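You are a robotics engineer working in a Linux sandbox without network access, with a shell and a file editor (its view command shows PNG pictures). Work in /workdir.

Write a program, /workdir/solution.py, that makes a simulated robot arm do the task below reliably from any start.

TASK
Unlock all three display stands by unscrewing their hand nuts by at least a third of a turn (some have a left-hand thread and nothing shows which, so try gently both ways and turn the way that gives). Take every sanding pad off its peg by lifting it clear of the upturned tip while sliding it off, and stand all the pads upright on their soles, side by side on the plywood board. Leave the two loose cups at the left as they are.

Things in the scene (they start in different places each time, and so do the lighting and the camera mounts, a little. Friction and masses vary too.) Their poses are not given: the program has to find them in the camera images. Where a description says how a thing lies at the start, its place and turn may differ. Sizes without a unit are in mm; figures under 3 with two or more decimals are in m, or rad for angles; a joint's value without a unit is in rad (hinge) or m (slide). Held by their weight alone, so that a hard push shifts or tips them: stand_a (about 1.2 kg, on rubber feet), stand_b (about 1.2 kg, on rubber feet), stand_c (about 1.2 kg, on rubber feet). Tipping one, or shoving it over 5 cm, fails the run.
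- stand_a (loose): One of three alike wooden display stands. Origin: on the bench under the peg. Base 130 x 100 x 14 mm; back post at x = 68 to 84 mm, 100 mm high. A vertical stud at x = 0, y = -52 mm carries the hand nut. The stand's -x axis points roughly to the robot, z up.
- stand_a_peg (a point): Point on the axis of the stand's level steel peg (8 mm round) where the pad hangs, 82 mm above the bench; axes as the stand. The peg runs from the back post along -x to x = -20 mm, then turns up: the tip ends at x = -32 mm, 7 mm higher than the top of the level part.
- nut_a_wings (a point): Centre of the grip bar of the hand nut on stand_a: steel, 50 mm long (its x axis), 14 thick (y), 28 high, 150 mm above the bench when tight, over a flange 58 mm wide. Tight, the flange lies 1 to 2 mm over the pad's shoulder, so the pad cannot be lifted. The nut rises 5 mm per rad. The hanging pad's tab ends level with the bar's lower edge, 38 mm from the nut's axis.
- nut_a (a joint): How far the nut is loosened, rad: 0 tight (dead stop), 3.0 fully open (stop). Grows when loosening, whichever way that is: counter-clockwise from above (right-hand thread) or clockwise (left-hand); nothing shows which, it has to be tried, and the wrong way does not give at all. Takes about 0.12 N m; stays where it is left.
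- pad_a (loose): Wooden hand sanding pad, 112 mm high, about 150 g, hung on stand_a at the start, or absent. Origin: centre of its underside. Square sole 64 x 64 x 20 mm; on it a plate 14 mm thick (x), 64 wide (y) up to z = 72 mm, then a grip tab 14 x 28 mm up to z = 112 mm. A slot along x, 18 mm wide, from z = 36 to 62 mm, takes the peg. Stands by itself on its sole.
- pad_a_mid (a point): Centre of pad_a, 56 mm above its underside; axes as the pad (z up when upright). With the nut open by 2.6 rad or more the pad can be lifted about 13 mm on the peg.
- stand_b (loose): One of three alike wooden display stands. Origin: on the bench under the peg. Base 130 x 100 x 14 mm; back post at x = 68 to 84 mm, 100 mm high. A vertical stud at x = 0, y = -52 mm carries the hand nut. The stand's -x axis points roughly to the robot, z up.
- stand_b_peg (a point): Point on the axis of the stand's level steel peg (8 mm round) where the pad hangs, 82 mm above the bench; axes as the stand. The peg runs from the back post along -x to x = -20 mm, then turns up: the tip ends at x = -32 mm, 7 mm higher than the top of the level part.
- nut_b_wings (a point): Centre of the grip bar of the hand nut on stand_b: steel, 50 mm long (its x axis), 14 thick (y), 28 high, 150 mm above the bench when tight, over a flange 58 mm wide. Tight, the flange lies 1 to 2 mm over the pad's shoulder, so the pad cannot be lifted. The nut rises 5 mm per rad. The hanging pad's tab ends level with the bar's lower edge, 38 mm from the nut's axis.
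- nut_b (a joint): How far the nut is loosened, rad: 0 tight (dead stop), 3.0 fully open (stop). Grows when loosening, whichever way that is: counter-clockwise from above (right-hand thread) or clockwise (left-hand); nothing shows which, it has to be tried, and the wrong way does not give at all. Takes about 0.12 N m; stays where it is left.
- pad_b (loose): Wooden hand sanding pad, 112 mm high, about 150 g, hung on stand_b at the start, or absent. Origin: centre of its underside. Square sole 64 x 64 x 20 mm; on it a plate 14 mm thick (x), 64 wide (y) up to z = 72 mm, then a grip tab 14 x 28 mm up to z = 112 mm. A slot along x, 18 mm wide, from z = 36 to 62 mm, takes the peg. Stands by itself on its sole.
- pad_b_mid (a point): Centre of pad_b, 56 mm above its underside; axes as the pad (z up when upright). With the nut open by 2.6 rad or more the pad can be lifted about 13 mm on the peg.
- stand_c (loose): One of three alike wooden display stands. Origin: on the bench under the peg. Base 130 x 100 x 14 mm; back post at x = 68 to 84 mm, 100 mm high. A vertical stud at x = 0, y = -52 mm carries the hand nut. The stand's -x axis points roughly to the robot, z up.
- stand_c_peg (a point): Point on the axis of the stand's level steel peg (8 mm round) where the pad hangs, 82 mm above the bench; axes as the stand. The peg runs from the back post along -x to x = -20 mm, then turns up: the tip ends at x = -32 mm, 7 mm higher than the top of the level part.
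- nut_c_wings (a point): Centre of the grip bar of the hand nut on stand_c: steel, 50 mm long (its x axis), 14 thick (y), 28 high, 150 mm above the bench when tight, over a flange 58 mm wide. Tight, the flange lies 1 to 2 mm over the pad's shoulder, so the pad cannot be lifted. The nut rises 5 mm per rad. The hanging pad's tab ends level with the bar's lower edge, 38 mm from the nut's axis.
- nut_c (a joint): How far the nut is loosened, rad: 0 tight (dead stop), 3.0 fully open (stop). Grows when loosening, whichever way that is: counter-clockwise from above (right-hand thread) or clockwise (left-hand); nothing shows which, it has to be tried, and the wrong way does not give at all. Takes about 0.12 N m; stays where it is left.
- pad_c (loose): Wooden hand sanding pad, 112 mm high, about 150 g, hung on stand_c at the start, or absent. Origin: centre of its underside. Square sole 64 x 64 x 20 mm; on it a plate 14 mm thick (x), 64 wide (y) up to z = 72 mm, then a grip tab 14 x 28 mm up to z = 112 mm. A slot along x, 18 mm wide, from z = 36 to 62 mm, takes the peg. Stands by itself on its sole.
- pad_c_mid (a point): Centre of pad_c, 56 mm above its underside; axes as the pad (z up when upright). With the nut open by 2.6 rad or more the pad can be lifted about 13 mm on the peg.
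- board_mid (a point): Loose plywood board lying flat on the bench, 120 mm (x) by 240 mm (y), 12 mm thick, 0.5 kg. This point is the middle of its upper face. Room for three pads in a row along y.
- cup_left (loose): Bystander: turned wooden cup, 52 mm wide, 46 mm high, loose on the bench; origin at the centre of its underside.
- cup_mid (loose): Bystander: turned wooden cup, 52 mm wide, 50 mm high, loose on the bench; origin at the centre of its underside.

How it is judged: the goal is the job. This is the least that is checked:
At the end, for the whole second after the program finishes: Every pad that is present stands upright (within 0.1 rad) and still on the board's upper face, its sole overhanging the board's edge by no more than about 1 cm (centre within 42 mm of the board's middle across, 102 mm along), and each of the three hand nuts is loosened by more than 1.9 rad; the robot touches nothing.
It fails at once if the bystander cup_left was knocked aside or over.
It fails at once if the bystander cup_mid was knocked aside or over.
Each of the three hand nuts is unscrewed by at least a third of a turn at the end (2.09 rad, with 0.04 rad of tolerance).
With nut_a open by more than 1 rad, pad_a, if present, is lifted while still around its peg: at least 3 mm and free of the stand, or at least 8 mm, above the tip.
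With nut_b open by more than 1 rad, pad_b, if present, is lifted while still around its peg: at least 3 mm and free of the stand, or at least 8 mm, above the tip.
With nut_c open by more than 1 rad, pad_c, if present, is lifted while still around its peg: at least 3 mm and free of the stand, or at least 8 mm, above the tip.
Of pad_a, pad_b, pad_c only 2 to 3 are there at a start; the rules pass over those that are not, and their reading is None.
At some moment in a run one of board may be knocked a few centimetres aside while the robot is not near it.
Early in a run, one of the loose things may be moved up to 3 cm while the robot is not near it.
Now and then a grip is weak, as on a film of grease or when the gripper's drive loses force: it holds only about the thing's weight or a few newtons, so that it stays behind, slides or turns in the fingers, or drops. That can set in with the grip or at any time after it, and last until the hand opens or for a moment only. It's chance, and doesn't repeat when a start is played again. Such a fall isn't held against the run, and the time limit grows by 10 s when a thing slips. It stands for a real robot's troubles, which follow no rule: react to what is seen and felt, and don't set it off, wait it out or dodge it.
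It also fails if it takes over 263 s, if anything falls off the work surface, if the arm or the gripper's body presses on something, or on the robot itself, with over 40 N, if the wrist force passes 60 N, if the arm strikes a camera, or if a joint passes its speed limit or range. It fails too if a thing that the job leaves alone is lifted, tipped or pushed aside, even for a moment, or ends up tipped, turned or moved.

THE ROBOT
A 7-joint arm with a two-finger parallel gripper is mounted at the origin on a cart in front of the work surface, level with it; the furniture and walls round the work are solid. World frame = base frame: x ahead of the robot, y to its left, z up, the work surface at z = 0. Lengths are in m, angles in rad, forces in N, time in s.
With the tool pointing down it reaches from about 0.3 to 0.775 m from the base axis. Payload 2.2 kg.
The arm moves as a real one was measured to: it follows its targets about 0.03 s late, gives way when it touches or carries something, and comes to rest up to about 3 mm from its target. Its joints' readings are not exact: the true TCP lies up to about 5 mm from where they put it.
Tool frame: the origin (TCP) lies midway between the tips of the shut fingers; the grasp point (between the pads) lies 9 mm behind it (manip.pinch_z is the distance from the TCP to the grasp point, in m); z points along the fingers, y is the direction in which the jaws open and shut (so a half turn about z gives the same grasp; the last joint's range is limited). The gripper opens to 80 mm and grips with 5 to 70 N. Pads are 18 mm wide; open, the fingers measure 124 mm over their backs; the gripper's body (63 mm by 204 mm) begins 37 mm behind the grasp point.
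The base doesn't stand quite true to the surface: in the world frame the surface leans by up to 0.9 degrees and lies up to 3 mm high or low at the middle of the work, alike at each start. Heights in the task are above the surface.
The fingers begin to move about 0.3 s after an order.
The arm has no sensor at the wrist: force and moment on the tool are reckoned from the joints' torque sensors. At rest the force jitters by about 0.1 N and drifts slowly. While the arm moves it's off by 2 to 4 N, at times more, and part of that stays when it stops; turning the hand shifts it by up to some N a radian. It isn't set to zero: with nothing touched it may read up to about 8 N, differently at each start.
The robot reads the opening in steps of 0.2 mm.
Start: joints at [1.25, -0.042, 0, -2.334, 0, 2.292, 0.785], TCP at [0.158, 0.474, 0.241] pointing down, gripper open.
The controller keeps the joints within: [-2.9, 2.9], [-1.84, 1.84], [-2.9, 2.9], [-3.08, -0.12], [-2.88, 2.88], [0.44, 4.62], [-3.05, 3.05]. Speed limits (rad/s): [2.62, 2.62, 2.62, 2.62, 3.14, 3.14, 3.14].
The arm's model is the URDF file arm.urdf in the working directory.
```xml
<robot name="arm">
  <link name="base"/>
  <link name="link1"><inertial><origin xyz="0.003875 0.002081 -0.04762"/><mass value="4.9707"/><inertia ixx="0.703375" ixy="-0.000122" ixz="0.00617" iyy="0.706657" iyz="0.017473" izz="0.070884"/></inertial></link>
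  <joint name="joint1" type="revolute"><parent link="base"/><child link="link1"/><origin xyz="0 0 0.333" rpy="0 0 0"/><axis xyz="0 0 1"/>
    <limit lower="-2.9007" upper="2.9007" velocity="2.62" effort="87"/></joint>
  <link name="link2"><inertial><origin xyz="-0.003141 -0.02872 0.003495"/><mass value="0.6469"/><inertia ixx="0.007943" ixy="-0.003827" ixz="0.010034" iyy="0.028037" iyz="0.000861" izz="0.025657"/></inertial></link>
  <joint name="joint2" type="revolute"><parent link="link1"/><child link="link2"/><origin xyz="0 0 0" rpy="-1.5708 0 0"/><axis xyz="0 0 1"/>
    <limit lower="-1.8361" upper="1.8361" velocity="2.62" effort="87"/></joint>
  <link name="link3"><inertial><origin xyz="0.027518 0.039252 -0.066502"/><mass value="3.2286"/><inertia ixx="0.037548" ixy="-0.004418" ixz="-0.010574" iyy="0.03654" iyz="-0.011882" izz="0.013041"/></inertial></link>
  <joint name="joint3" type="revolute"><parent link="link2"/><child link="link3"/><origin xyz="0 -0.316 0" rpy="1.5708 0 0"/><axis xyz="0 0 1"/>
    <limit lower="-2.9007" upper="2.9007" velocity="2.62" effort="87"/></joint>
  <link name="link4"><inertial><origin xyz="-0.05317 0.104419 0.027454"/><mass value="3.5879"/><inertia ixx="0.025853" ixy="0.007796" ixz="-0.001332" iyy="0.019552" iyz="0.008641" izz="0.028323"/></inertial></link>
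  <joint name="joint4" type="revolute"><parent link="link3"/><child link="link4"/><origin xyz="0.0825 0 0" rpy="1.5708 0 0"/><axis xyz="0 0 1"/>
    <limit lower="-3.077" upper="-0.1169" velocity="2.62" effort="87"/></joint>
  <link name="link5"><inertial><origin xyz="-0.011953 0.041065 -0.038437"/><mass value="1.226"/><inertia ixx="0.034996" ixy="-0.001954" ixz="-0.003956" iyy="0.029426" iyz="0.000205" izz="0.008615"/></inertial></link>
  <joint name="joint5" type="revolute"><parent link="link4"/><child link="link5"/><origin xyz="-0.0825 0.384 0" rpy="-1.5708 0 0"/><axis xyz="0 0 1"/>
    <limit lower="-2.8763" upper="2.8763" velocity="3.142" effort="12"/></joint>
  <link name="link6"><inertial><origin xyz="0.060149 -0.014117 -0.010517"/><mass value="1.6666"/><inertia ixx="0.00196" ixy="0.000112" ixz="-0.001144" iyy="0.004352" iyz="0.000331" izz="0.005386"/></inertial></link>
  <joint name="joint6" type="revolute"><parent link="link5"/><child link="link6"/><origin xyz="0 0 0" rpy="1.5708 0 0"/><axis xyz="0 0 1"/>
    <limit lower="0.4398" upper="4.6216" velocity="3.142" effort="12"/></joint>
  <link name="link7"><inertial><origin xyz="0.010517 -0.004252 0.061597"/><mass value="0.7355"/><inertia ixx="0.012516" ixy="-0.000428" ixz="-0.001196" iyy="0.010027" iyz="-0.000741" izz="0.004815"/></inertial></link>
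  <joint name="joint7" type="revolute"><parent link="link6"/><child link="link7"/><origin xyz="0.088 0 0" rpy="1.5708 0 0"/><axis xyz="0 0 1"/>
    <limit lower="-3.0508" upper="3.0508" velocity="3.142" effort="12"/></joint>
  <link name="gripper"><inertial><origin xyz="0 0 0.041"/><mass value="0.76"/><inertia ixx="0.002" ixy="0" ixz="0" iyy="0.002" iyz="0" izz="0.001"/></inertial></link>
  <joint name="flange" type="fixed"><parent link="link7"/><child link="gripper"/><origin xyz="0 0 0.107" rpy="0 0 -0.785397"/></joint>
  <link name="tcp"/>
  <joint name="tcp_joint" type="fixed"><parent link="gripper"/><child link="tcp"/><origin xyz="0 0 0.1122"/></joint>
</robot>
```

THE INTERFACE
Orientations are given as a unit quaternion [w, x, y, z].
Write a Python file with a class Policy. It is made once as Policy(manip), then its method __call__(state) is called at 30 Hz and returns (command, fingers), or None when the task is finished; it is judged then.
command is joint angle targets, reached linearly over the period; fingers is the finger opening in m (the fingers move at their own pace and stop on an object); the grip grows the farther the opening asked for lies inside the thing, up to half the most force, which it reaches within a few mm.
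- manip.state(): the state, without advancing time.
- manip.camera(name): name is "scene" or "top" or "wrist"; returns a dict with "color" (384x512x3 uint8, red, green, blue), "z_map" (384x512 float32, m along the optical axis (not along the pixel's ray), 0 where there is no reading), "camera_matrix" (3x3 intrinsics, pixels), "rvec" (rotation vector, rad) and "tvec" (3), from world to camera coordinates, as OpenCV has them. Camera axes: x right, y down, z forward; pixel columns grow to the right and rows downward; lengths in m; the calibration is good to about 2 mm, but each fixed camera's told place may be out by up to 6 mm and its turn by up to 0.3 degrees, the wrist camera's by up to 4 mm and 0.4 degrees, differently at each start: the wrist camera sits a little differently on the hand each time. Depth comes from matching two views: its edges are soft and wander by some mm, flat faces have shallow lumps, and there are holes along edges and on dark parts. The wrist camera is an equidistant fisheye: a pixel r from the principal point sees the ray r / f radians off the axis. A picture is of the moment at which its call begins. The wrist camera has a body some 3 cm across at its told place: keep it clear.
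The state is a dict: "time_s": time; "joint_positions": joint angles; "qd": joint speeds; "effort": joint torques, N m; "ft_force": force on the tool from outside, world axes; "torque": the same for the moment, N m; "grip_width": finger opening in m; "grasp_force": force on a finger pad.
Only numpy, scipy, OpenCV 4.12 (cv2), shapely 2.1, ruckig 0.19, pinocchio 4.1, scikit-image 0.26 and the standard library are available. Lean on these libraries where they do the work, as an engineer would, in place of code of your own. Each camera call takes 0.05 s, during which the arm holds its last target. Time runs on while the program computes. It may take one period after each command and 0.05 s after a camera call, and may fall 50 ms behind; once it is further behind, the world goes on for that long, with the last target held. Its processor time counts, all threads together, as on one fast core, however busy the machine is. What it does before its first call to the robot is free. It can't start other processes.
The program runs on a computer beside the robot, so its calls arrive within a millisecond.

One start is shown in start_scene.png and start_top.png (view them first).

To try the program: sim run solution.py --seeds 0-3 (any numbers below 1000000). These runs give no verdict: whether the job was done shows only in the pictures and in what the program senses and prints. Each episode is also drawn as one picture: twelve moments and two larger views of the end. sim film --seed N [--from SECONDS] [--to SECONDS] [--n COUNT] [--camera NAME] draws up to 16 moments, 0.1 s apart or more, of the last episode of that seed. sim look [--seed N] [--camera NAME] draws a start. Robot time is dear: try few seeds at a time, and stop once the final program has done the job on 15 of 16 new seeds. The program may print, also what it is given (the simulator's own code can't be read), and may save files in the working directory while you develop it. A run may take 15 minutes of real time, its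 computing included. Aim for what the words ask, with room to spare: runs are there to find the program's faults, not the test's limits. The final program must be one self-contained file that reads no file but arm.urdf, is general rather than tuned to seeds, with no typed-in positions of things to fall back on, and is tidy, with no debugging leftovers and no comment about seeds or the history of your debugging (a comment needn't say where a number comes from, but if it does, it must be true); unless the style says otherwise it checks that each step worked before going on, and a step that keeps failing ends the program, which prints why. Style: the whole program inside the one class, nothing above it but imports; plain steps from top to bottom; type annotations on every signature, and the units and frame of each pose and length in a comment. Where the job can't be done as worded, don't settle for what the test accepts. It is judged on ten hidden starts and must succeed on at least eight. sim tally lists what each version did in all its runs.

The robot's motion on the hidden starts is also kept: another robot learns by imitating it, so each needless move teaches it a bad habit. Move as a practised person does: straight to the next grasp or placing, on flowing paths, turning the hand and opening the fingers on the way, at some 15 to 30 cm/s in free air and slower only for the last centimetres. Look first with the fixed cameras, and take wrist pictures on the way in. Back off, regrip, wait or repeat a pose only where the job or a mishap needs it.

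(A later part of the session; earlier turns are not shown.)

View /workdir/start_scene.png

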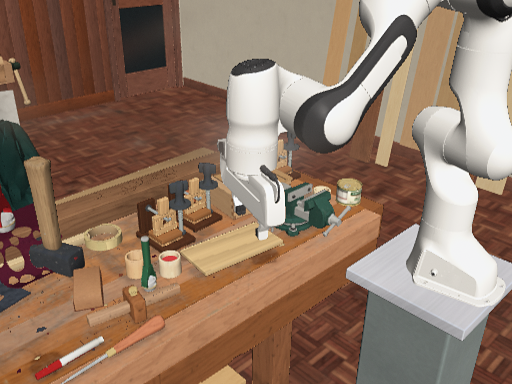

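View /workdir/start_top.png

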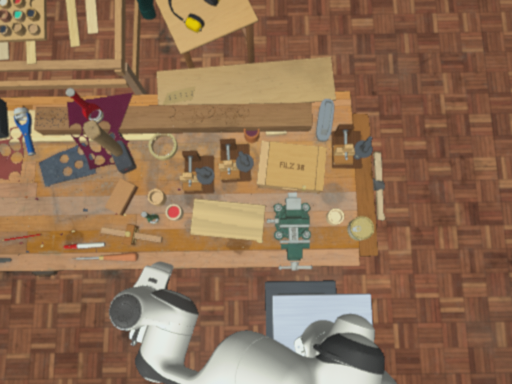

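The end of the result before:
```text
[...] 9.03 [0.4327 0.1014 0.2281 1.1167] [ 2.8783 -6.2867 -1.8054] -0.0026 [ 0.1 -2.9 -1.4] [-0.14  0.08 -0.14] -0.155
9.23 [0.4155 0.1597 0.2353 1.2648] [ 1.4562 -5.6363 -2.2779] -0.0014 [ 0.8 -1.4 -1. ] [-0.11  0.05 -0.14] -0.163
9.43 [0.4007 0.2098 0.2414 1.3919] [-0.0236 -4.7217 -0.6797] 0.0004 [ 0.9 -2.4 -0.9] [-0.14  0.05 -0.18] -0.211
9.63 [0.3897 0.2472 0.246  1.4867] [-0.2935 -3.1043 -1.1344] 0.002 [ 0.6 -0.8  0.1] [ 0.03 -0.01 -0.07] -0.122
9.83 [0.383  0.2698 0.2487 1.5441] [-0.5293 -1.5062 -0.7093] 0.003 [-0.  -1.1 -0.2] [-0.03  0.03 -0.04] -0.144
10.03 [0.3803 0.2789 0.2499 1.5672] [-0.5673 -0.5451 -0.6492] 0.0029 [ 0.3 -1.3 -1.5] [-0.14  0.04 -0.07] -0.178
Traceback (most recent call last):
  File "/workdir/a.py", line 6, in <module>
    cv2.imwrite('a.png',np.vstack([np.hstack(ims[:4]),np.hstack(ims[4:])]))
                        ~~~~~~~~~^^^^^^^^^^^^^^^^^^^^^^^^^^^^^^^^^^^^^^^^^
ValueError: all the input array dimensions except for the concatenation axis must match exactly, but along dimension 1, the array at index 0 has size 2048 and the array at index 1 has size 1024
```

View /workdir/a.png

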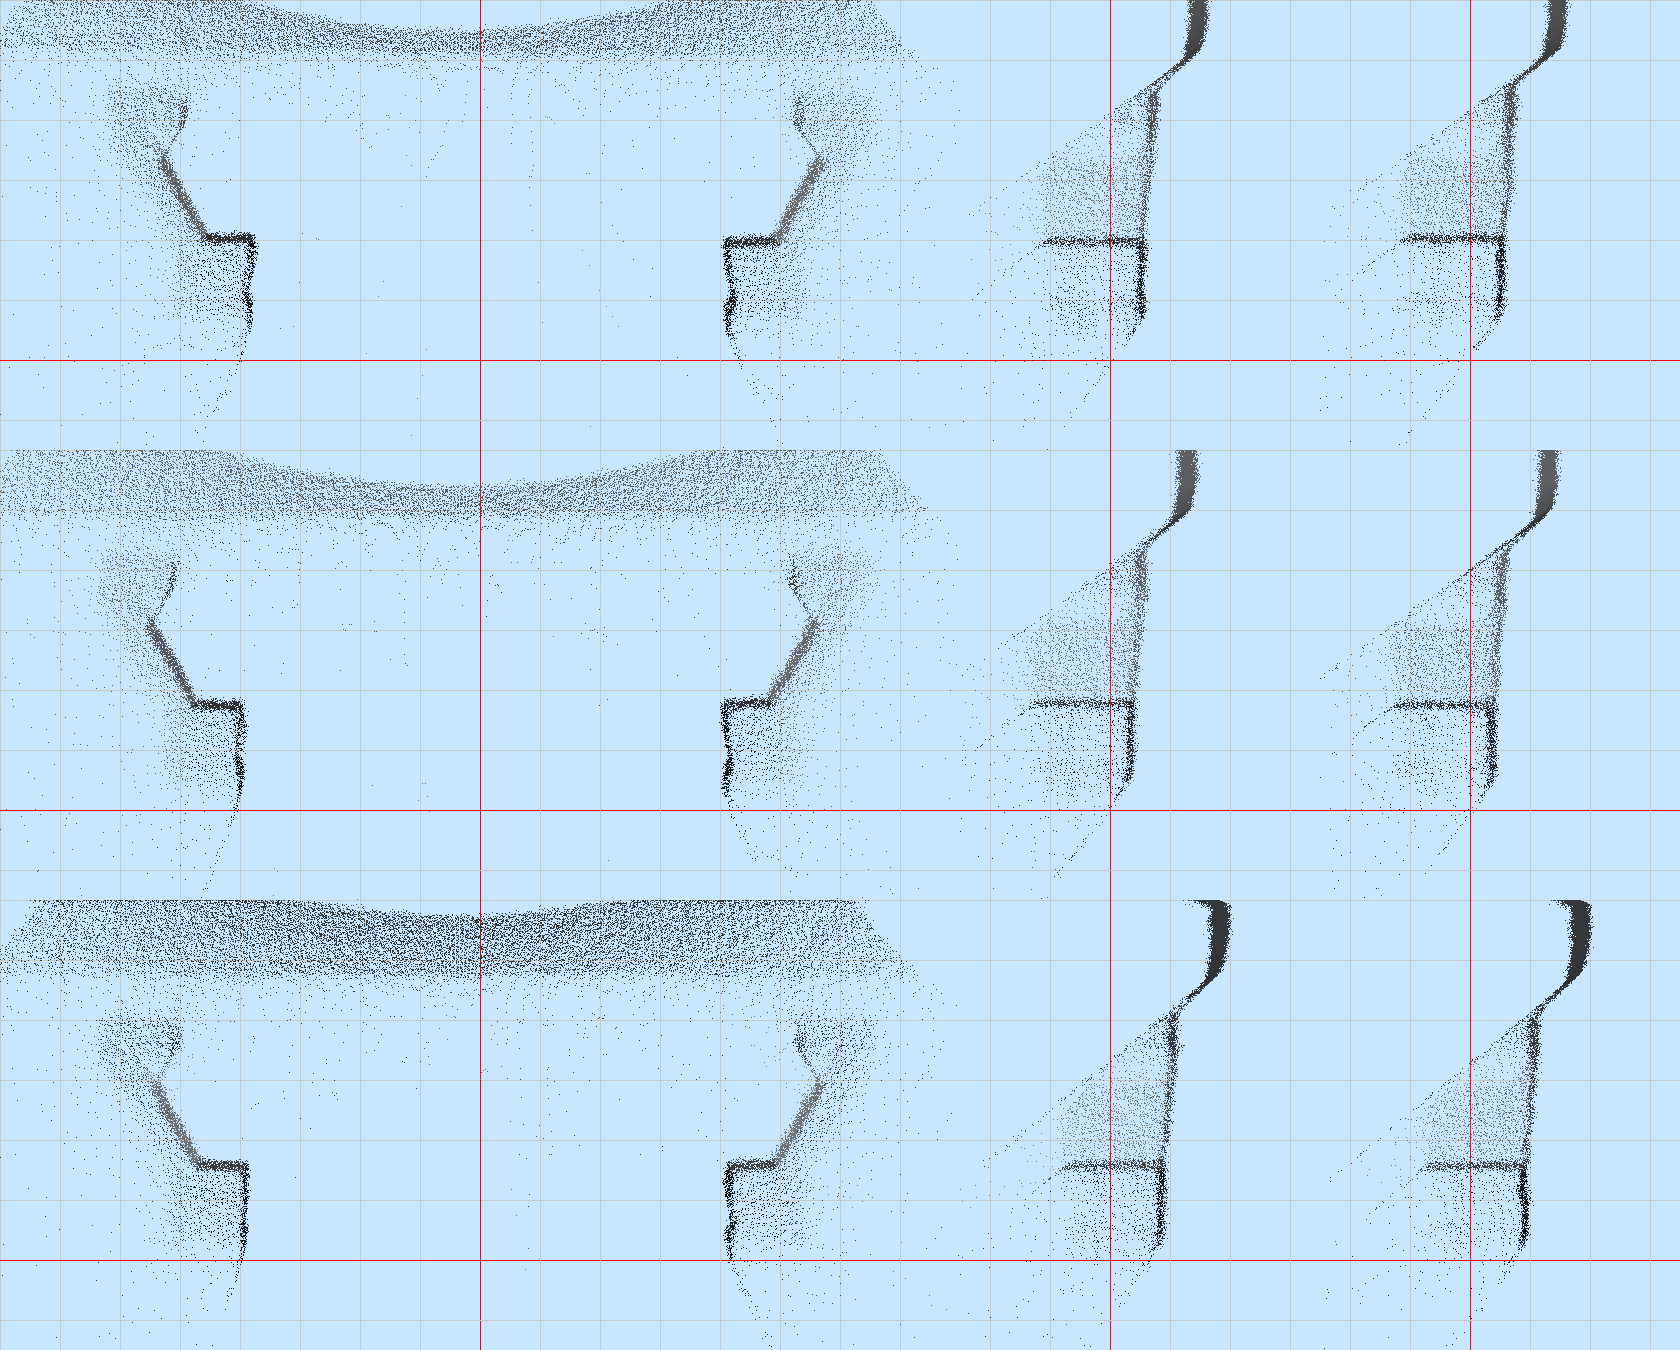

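```bash
cd /workdir; cat >> u.py <<'E'
def sc(a,b,col,ra,rb,k=6):
    im=np.full((int((rb[1]-rb[0])*k),int((ra[1]-ra[0])*k),3),255,np.uint8)
    for g in range(-200,201,10):
        cl=(255,0,0) if g%50==0 else (220,220,220)
        cv2.line(im,(int((g-ra[0])*k),0),(int((g-ra[0])*k),2000),cl);cv2.line(im,(0,int((g-rb[0])*k)),(2000,int((g-rb[0])*k)),cl)
    u=((a-ra[0])*k).astype(int);v=((b-rb[0])*k).astype(int);m=(u>=0)&(v>=0)&(u<im.shape[1])&(v<im.shape[0]);im[v[m],u[m]]=col[m]//2;return im
E
cat > a.py <<'E'
from u import *
log,pics=pickle.load(open('d/p2.pkl','rb'))
ims=[np.vstack([c['color'][...,::-1],hcol(cloud(c,i<5)[...,2])]) for i,(s,c) in enumerate(pics[1:])]
cv2.imwrite('a.png',np.vstack([np.hstack(ims[:3]),np.hstack(ims[3:])]))
for s,c in pics[:-1]:
    T=fk(s['joint_positions']);R,p=pose(c);print(T[:3,:3].T@(p-T[:3,3]))
rows=[]
for k,yaw in((1,.07),(3,-.25)):
    s,c=pics[k];W=cloud(c,1);T=fk(s['joint_positions'])
    m=(np.linalg.norm(W[...,:2]-T[:2,3],axis=2)<.04)&(W[...,2]>.155)&(W[...,2]<.18);o=W[m].mean(0);print(o);o[2]=0
    z=c['z_map'];g=cv2.morphologyEx(z,cv2.MORPH_GRADIENT,np.ones((3,3)))
    P=(W-o)@cv2.Rodrigues(np.array([0,0,yaw]))[0]*1000;m=(abs(P[...,0]-20)<80)&(abs(P[...,1]-25)<70)&(g<.04*z);Q=P[m];col=c['color'][m][:,::-1]
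    rows.append(np.hstack([sc(-Q[:,1],-Q[:,0],col,(-100,50),(-110,70),4),sc(-Q[:,1],-Q[:,2],col,(-100,50),(-170,10),4),sc(Q[:,0],-Q[:,2],col,(-60,100),(-170,10),4)]))
cv2.imwrite('b.png',np.vstack(rows))
E
python3 a.py
```

View /workdir/a.png

View /workdir/b.png

```text
[ 0.0739 -0.0037 -0.0925]
[ 0.0739 -0.0037 -0.0924]
[ 0.0739 -0.0037 -0.0925]
[ 0.0739 -0.0037 -0.0925]
[ 0.0739 -0.0037 -0.0925]
[ 0.0739 -0.0037 -0.0925]
[0.5329 0.3709 0.1631]
[ 0.5059 -0.1302  0.1618]
```

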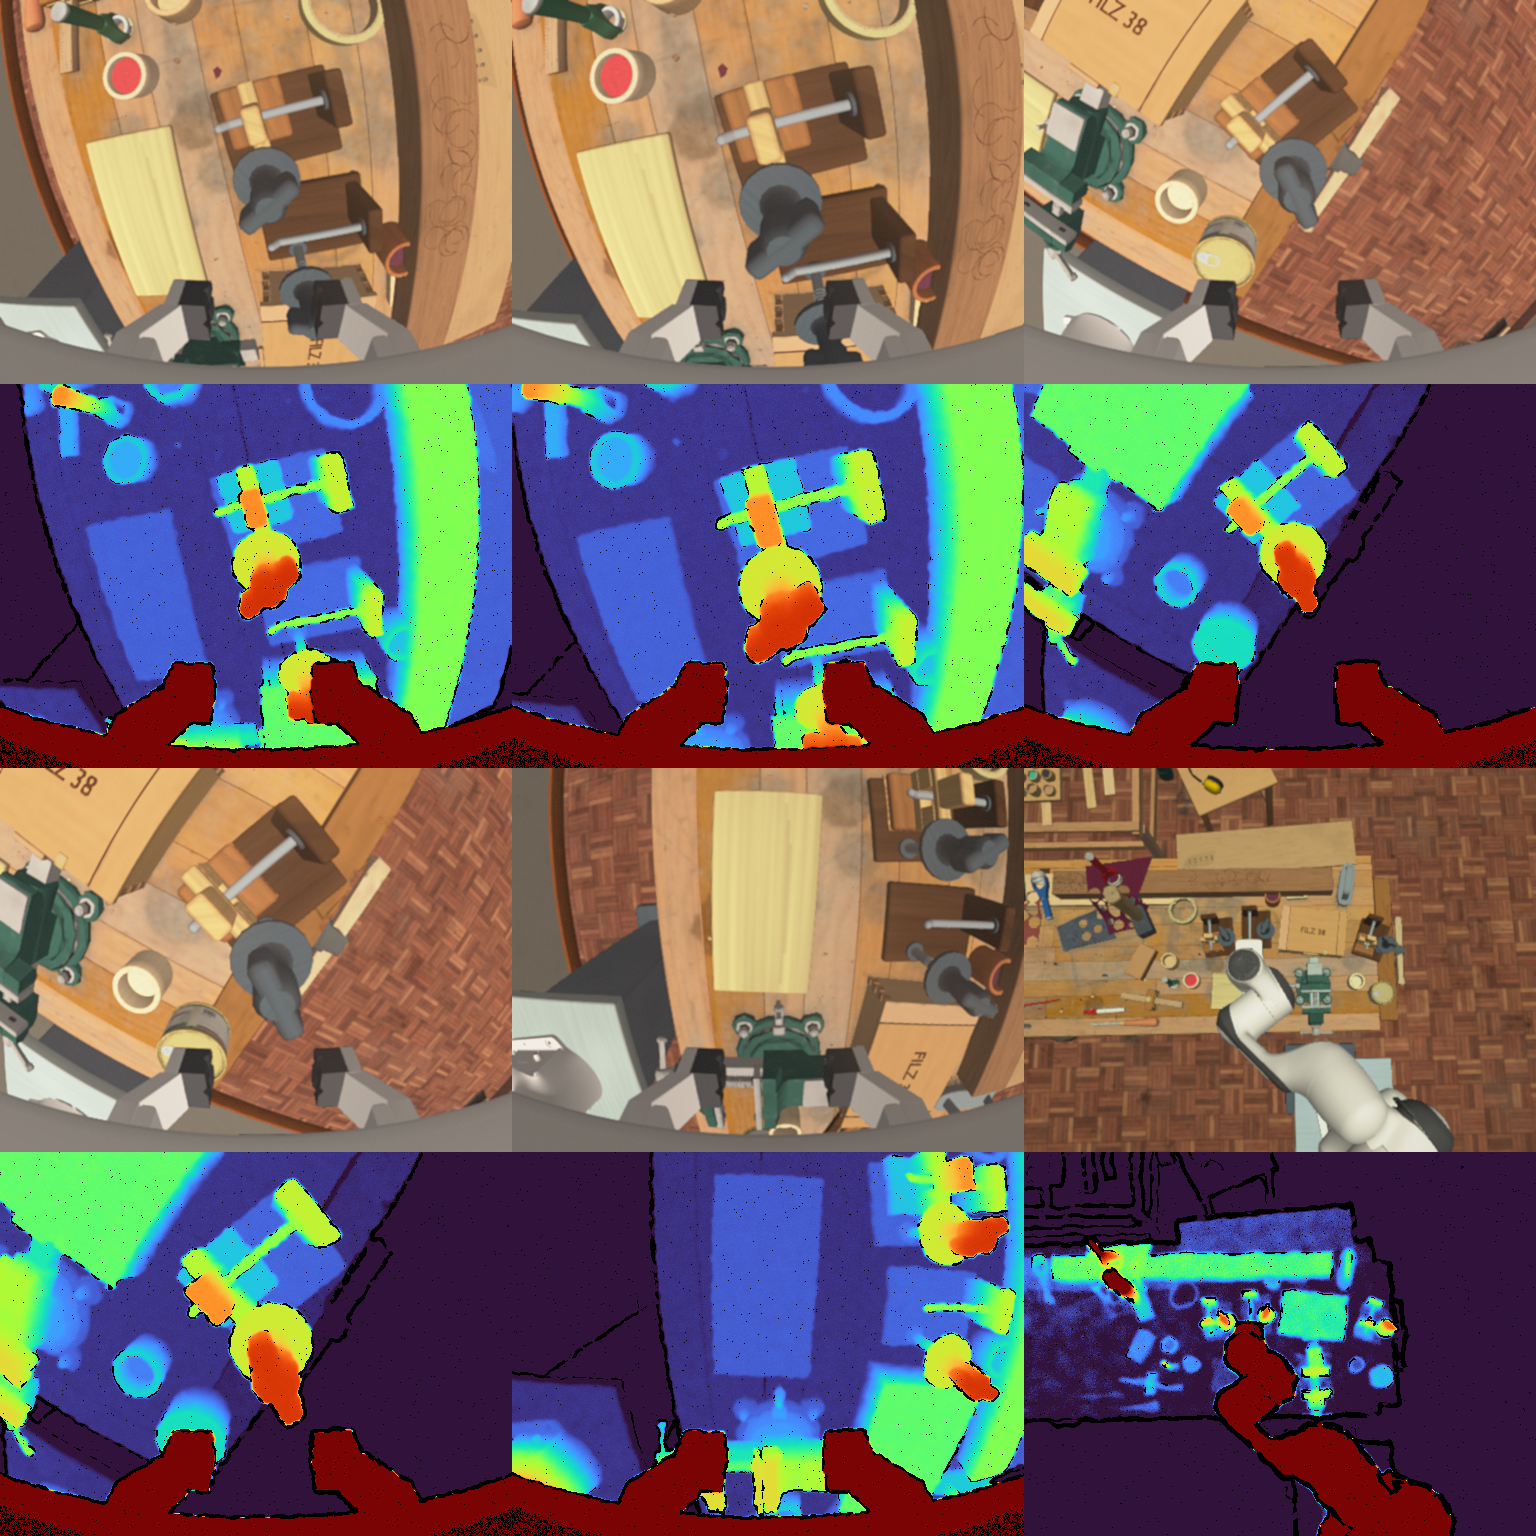

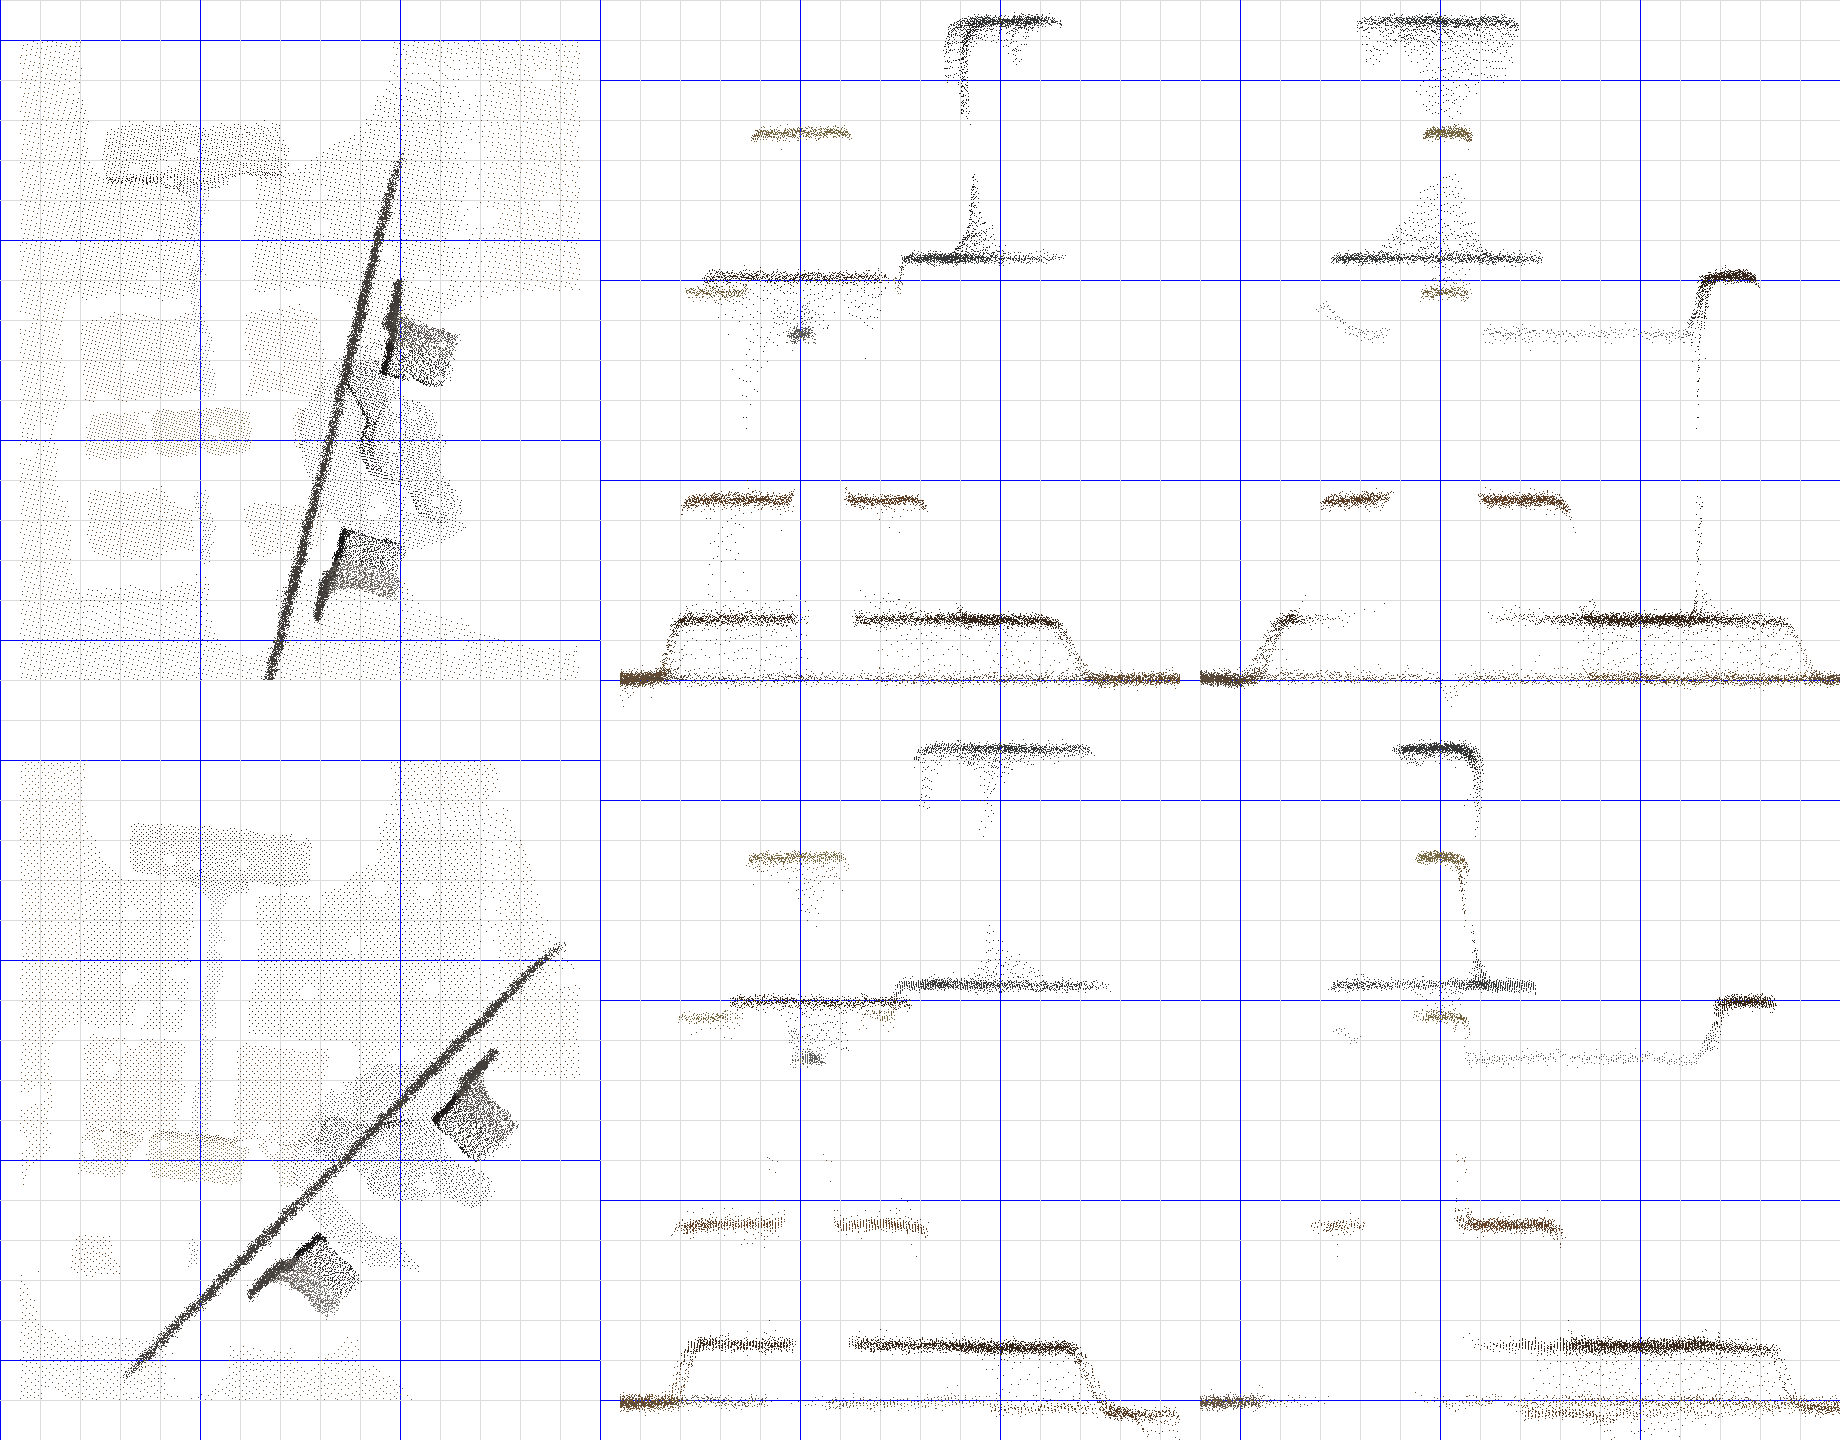

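```bash
cd /workdir; sed -i '/dir(manip)/d' probe.py; sim run probe.py --seeds 6-17 > o.txt; i=6; for f in $(grep -o 'd/start_[0-9]*.pkl' o.txt); do mv $f d/s$i.pkl; i=$((i+1)); done
cat > a.py <<'E'
from u import *
ims=[]
for i in range(18):
    d=pickle.load(open(f'd/s{i}.pkl','rb'));c=d['top']
    if i==0: print(np.std((c['z_map']-d['top2']['z_map'])[200:240,200:260]),np.std(cv2.blur(c['z_map']-d['top2']['z_map'],(7,7))[200:240,200:260]))
    X,Y=np.meshgrid(np.arange(.72,.24,-.0015),np.arange(.65,-.25,-.0015),indexing='ij')
    uv=cv2.projectPoints(np.dstack([X,Y,X*0+.03]).reshape(-1,3),c['rvec'],c['tvec'],c['camera_matrix'],None)[0].reshape(*X.shape,2).astype(np.float32)
    ims.append(cv2.remap(c['color'][...,::-1].copy(),uv,None,cv2.INTER_LINEAR))
cv2.imwrite('a.png',np.vstack([np.hstack(ims[k:k+3]) for k in range(0,18,3)]))
E
python3 a.py; python3 -c "import scipy;print(scipy.__version__)"
```

View /workdir/a.png

```text
0.11088188 0.017206449
1.16.1
```

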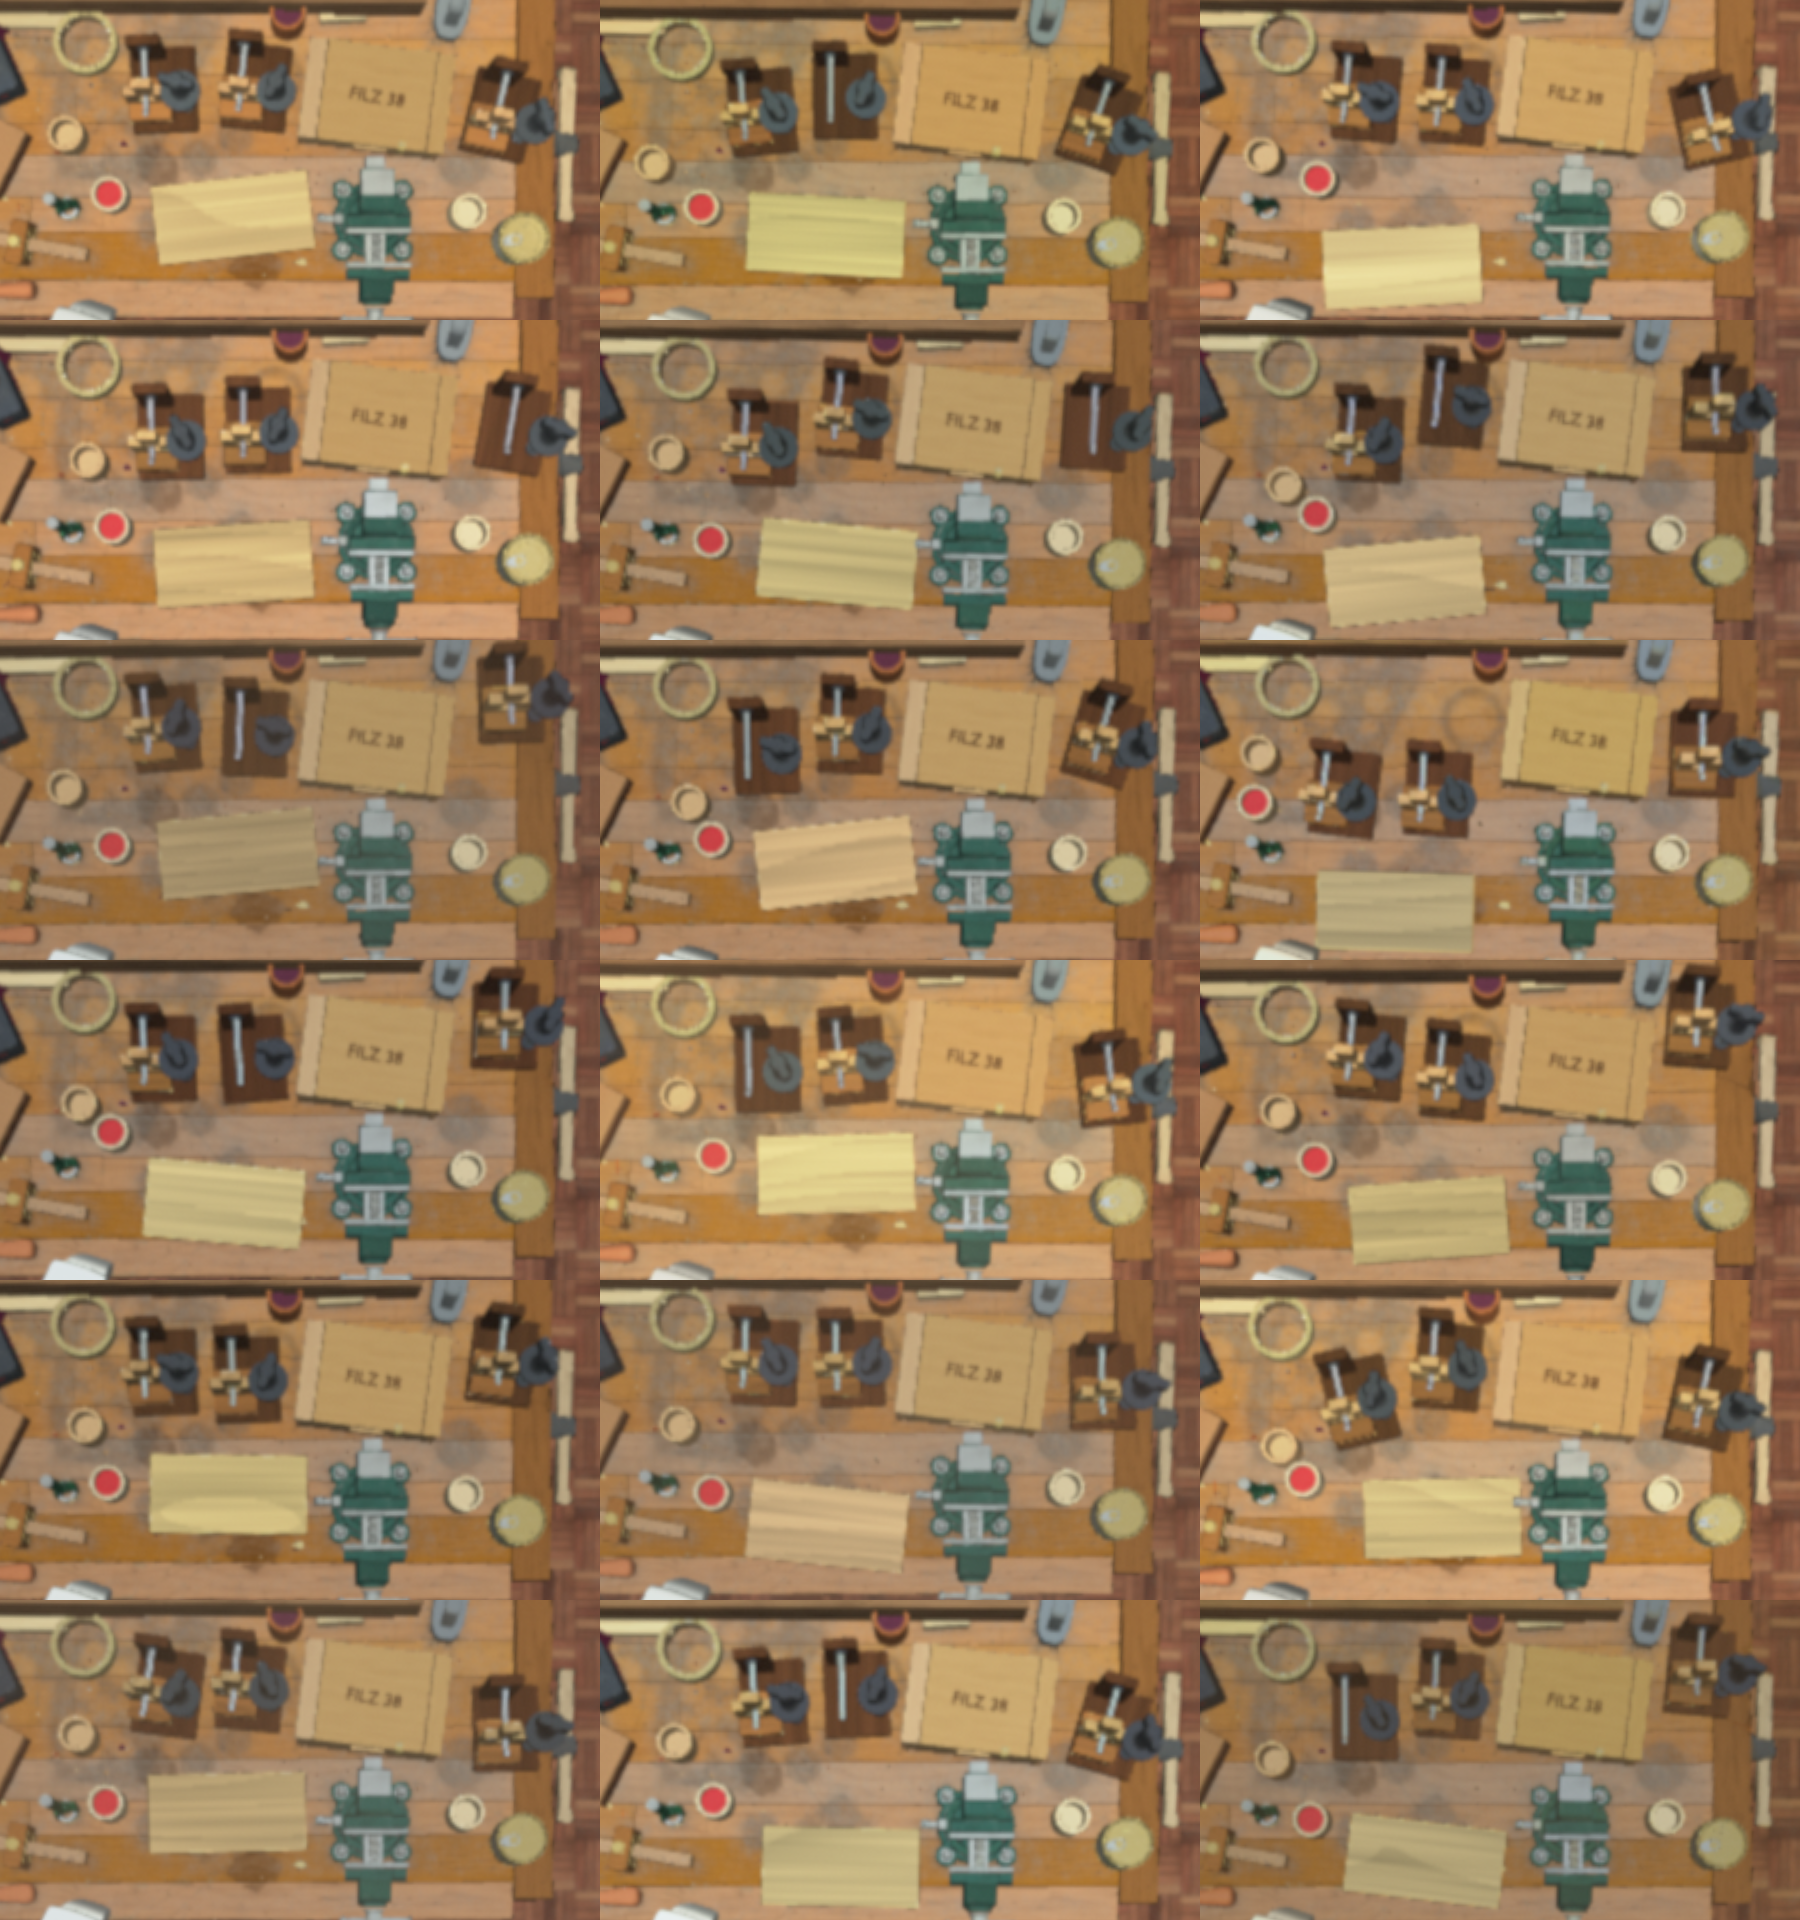

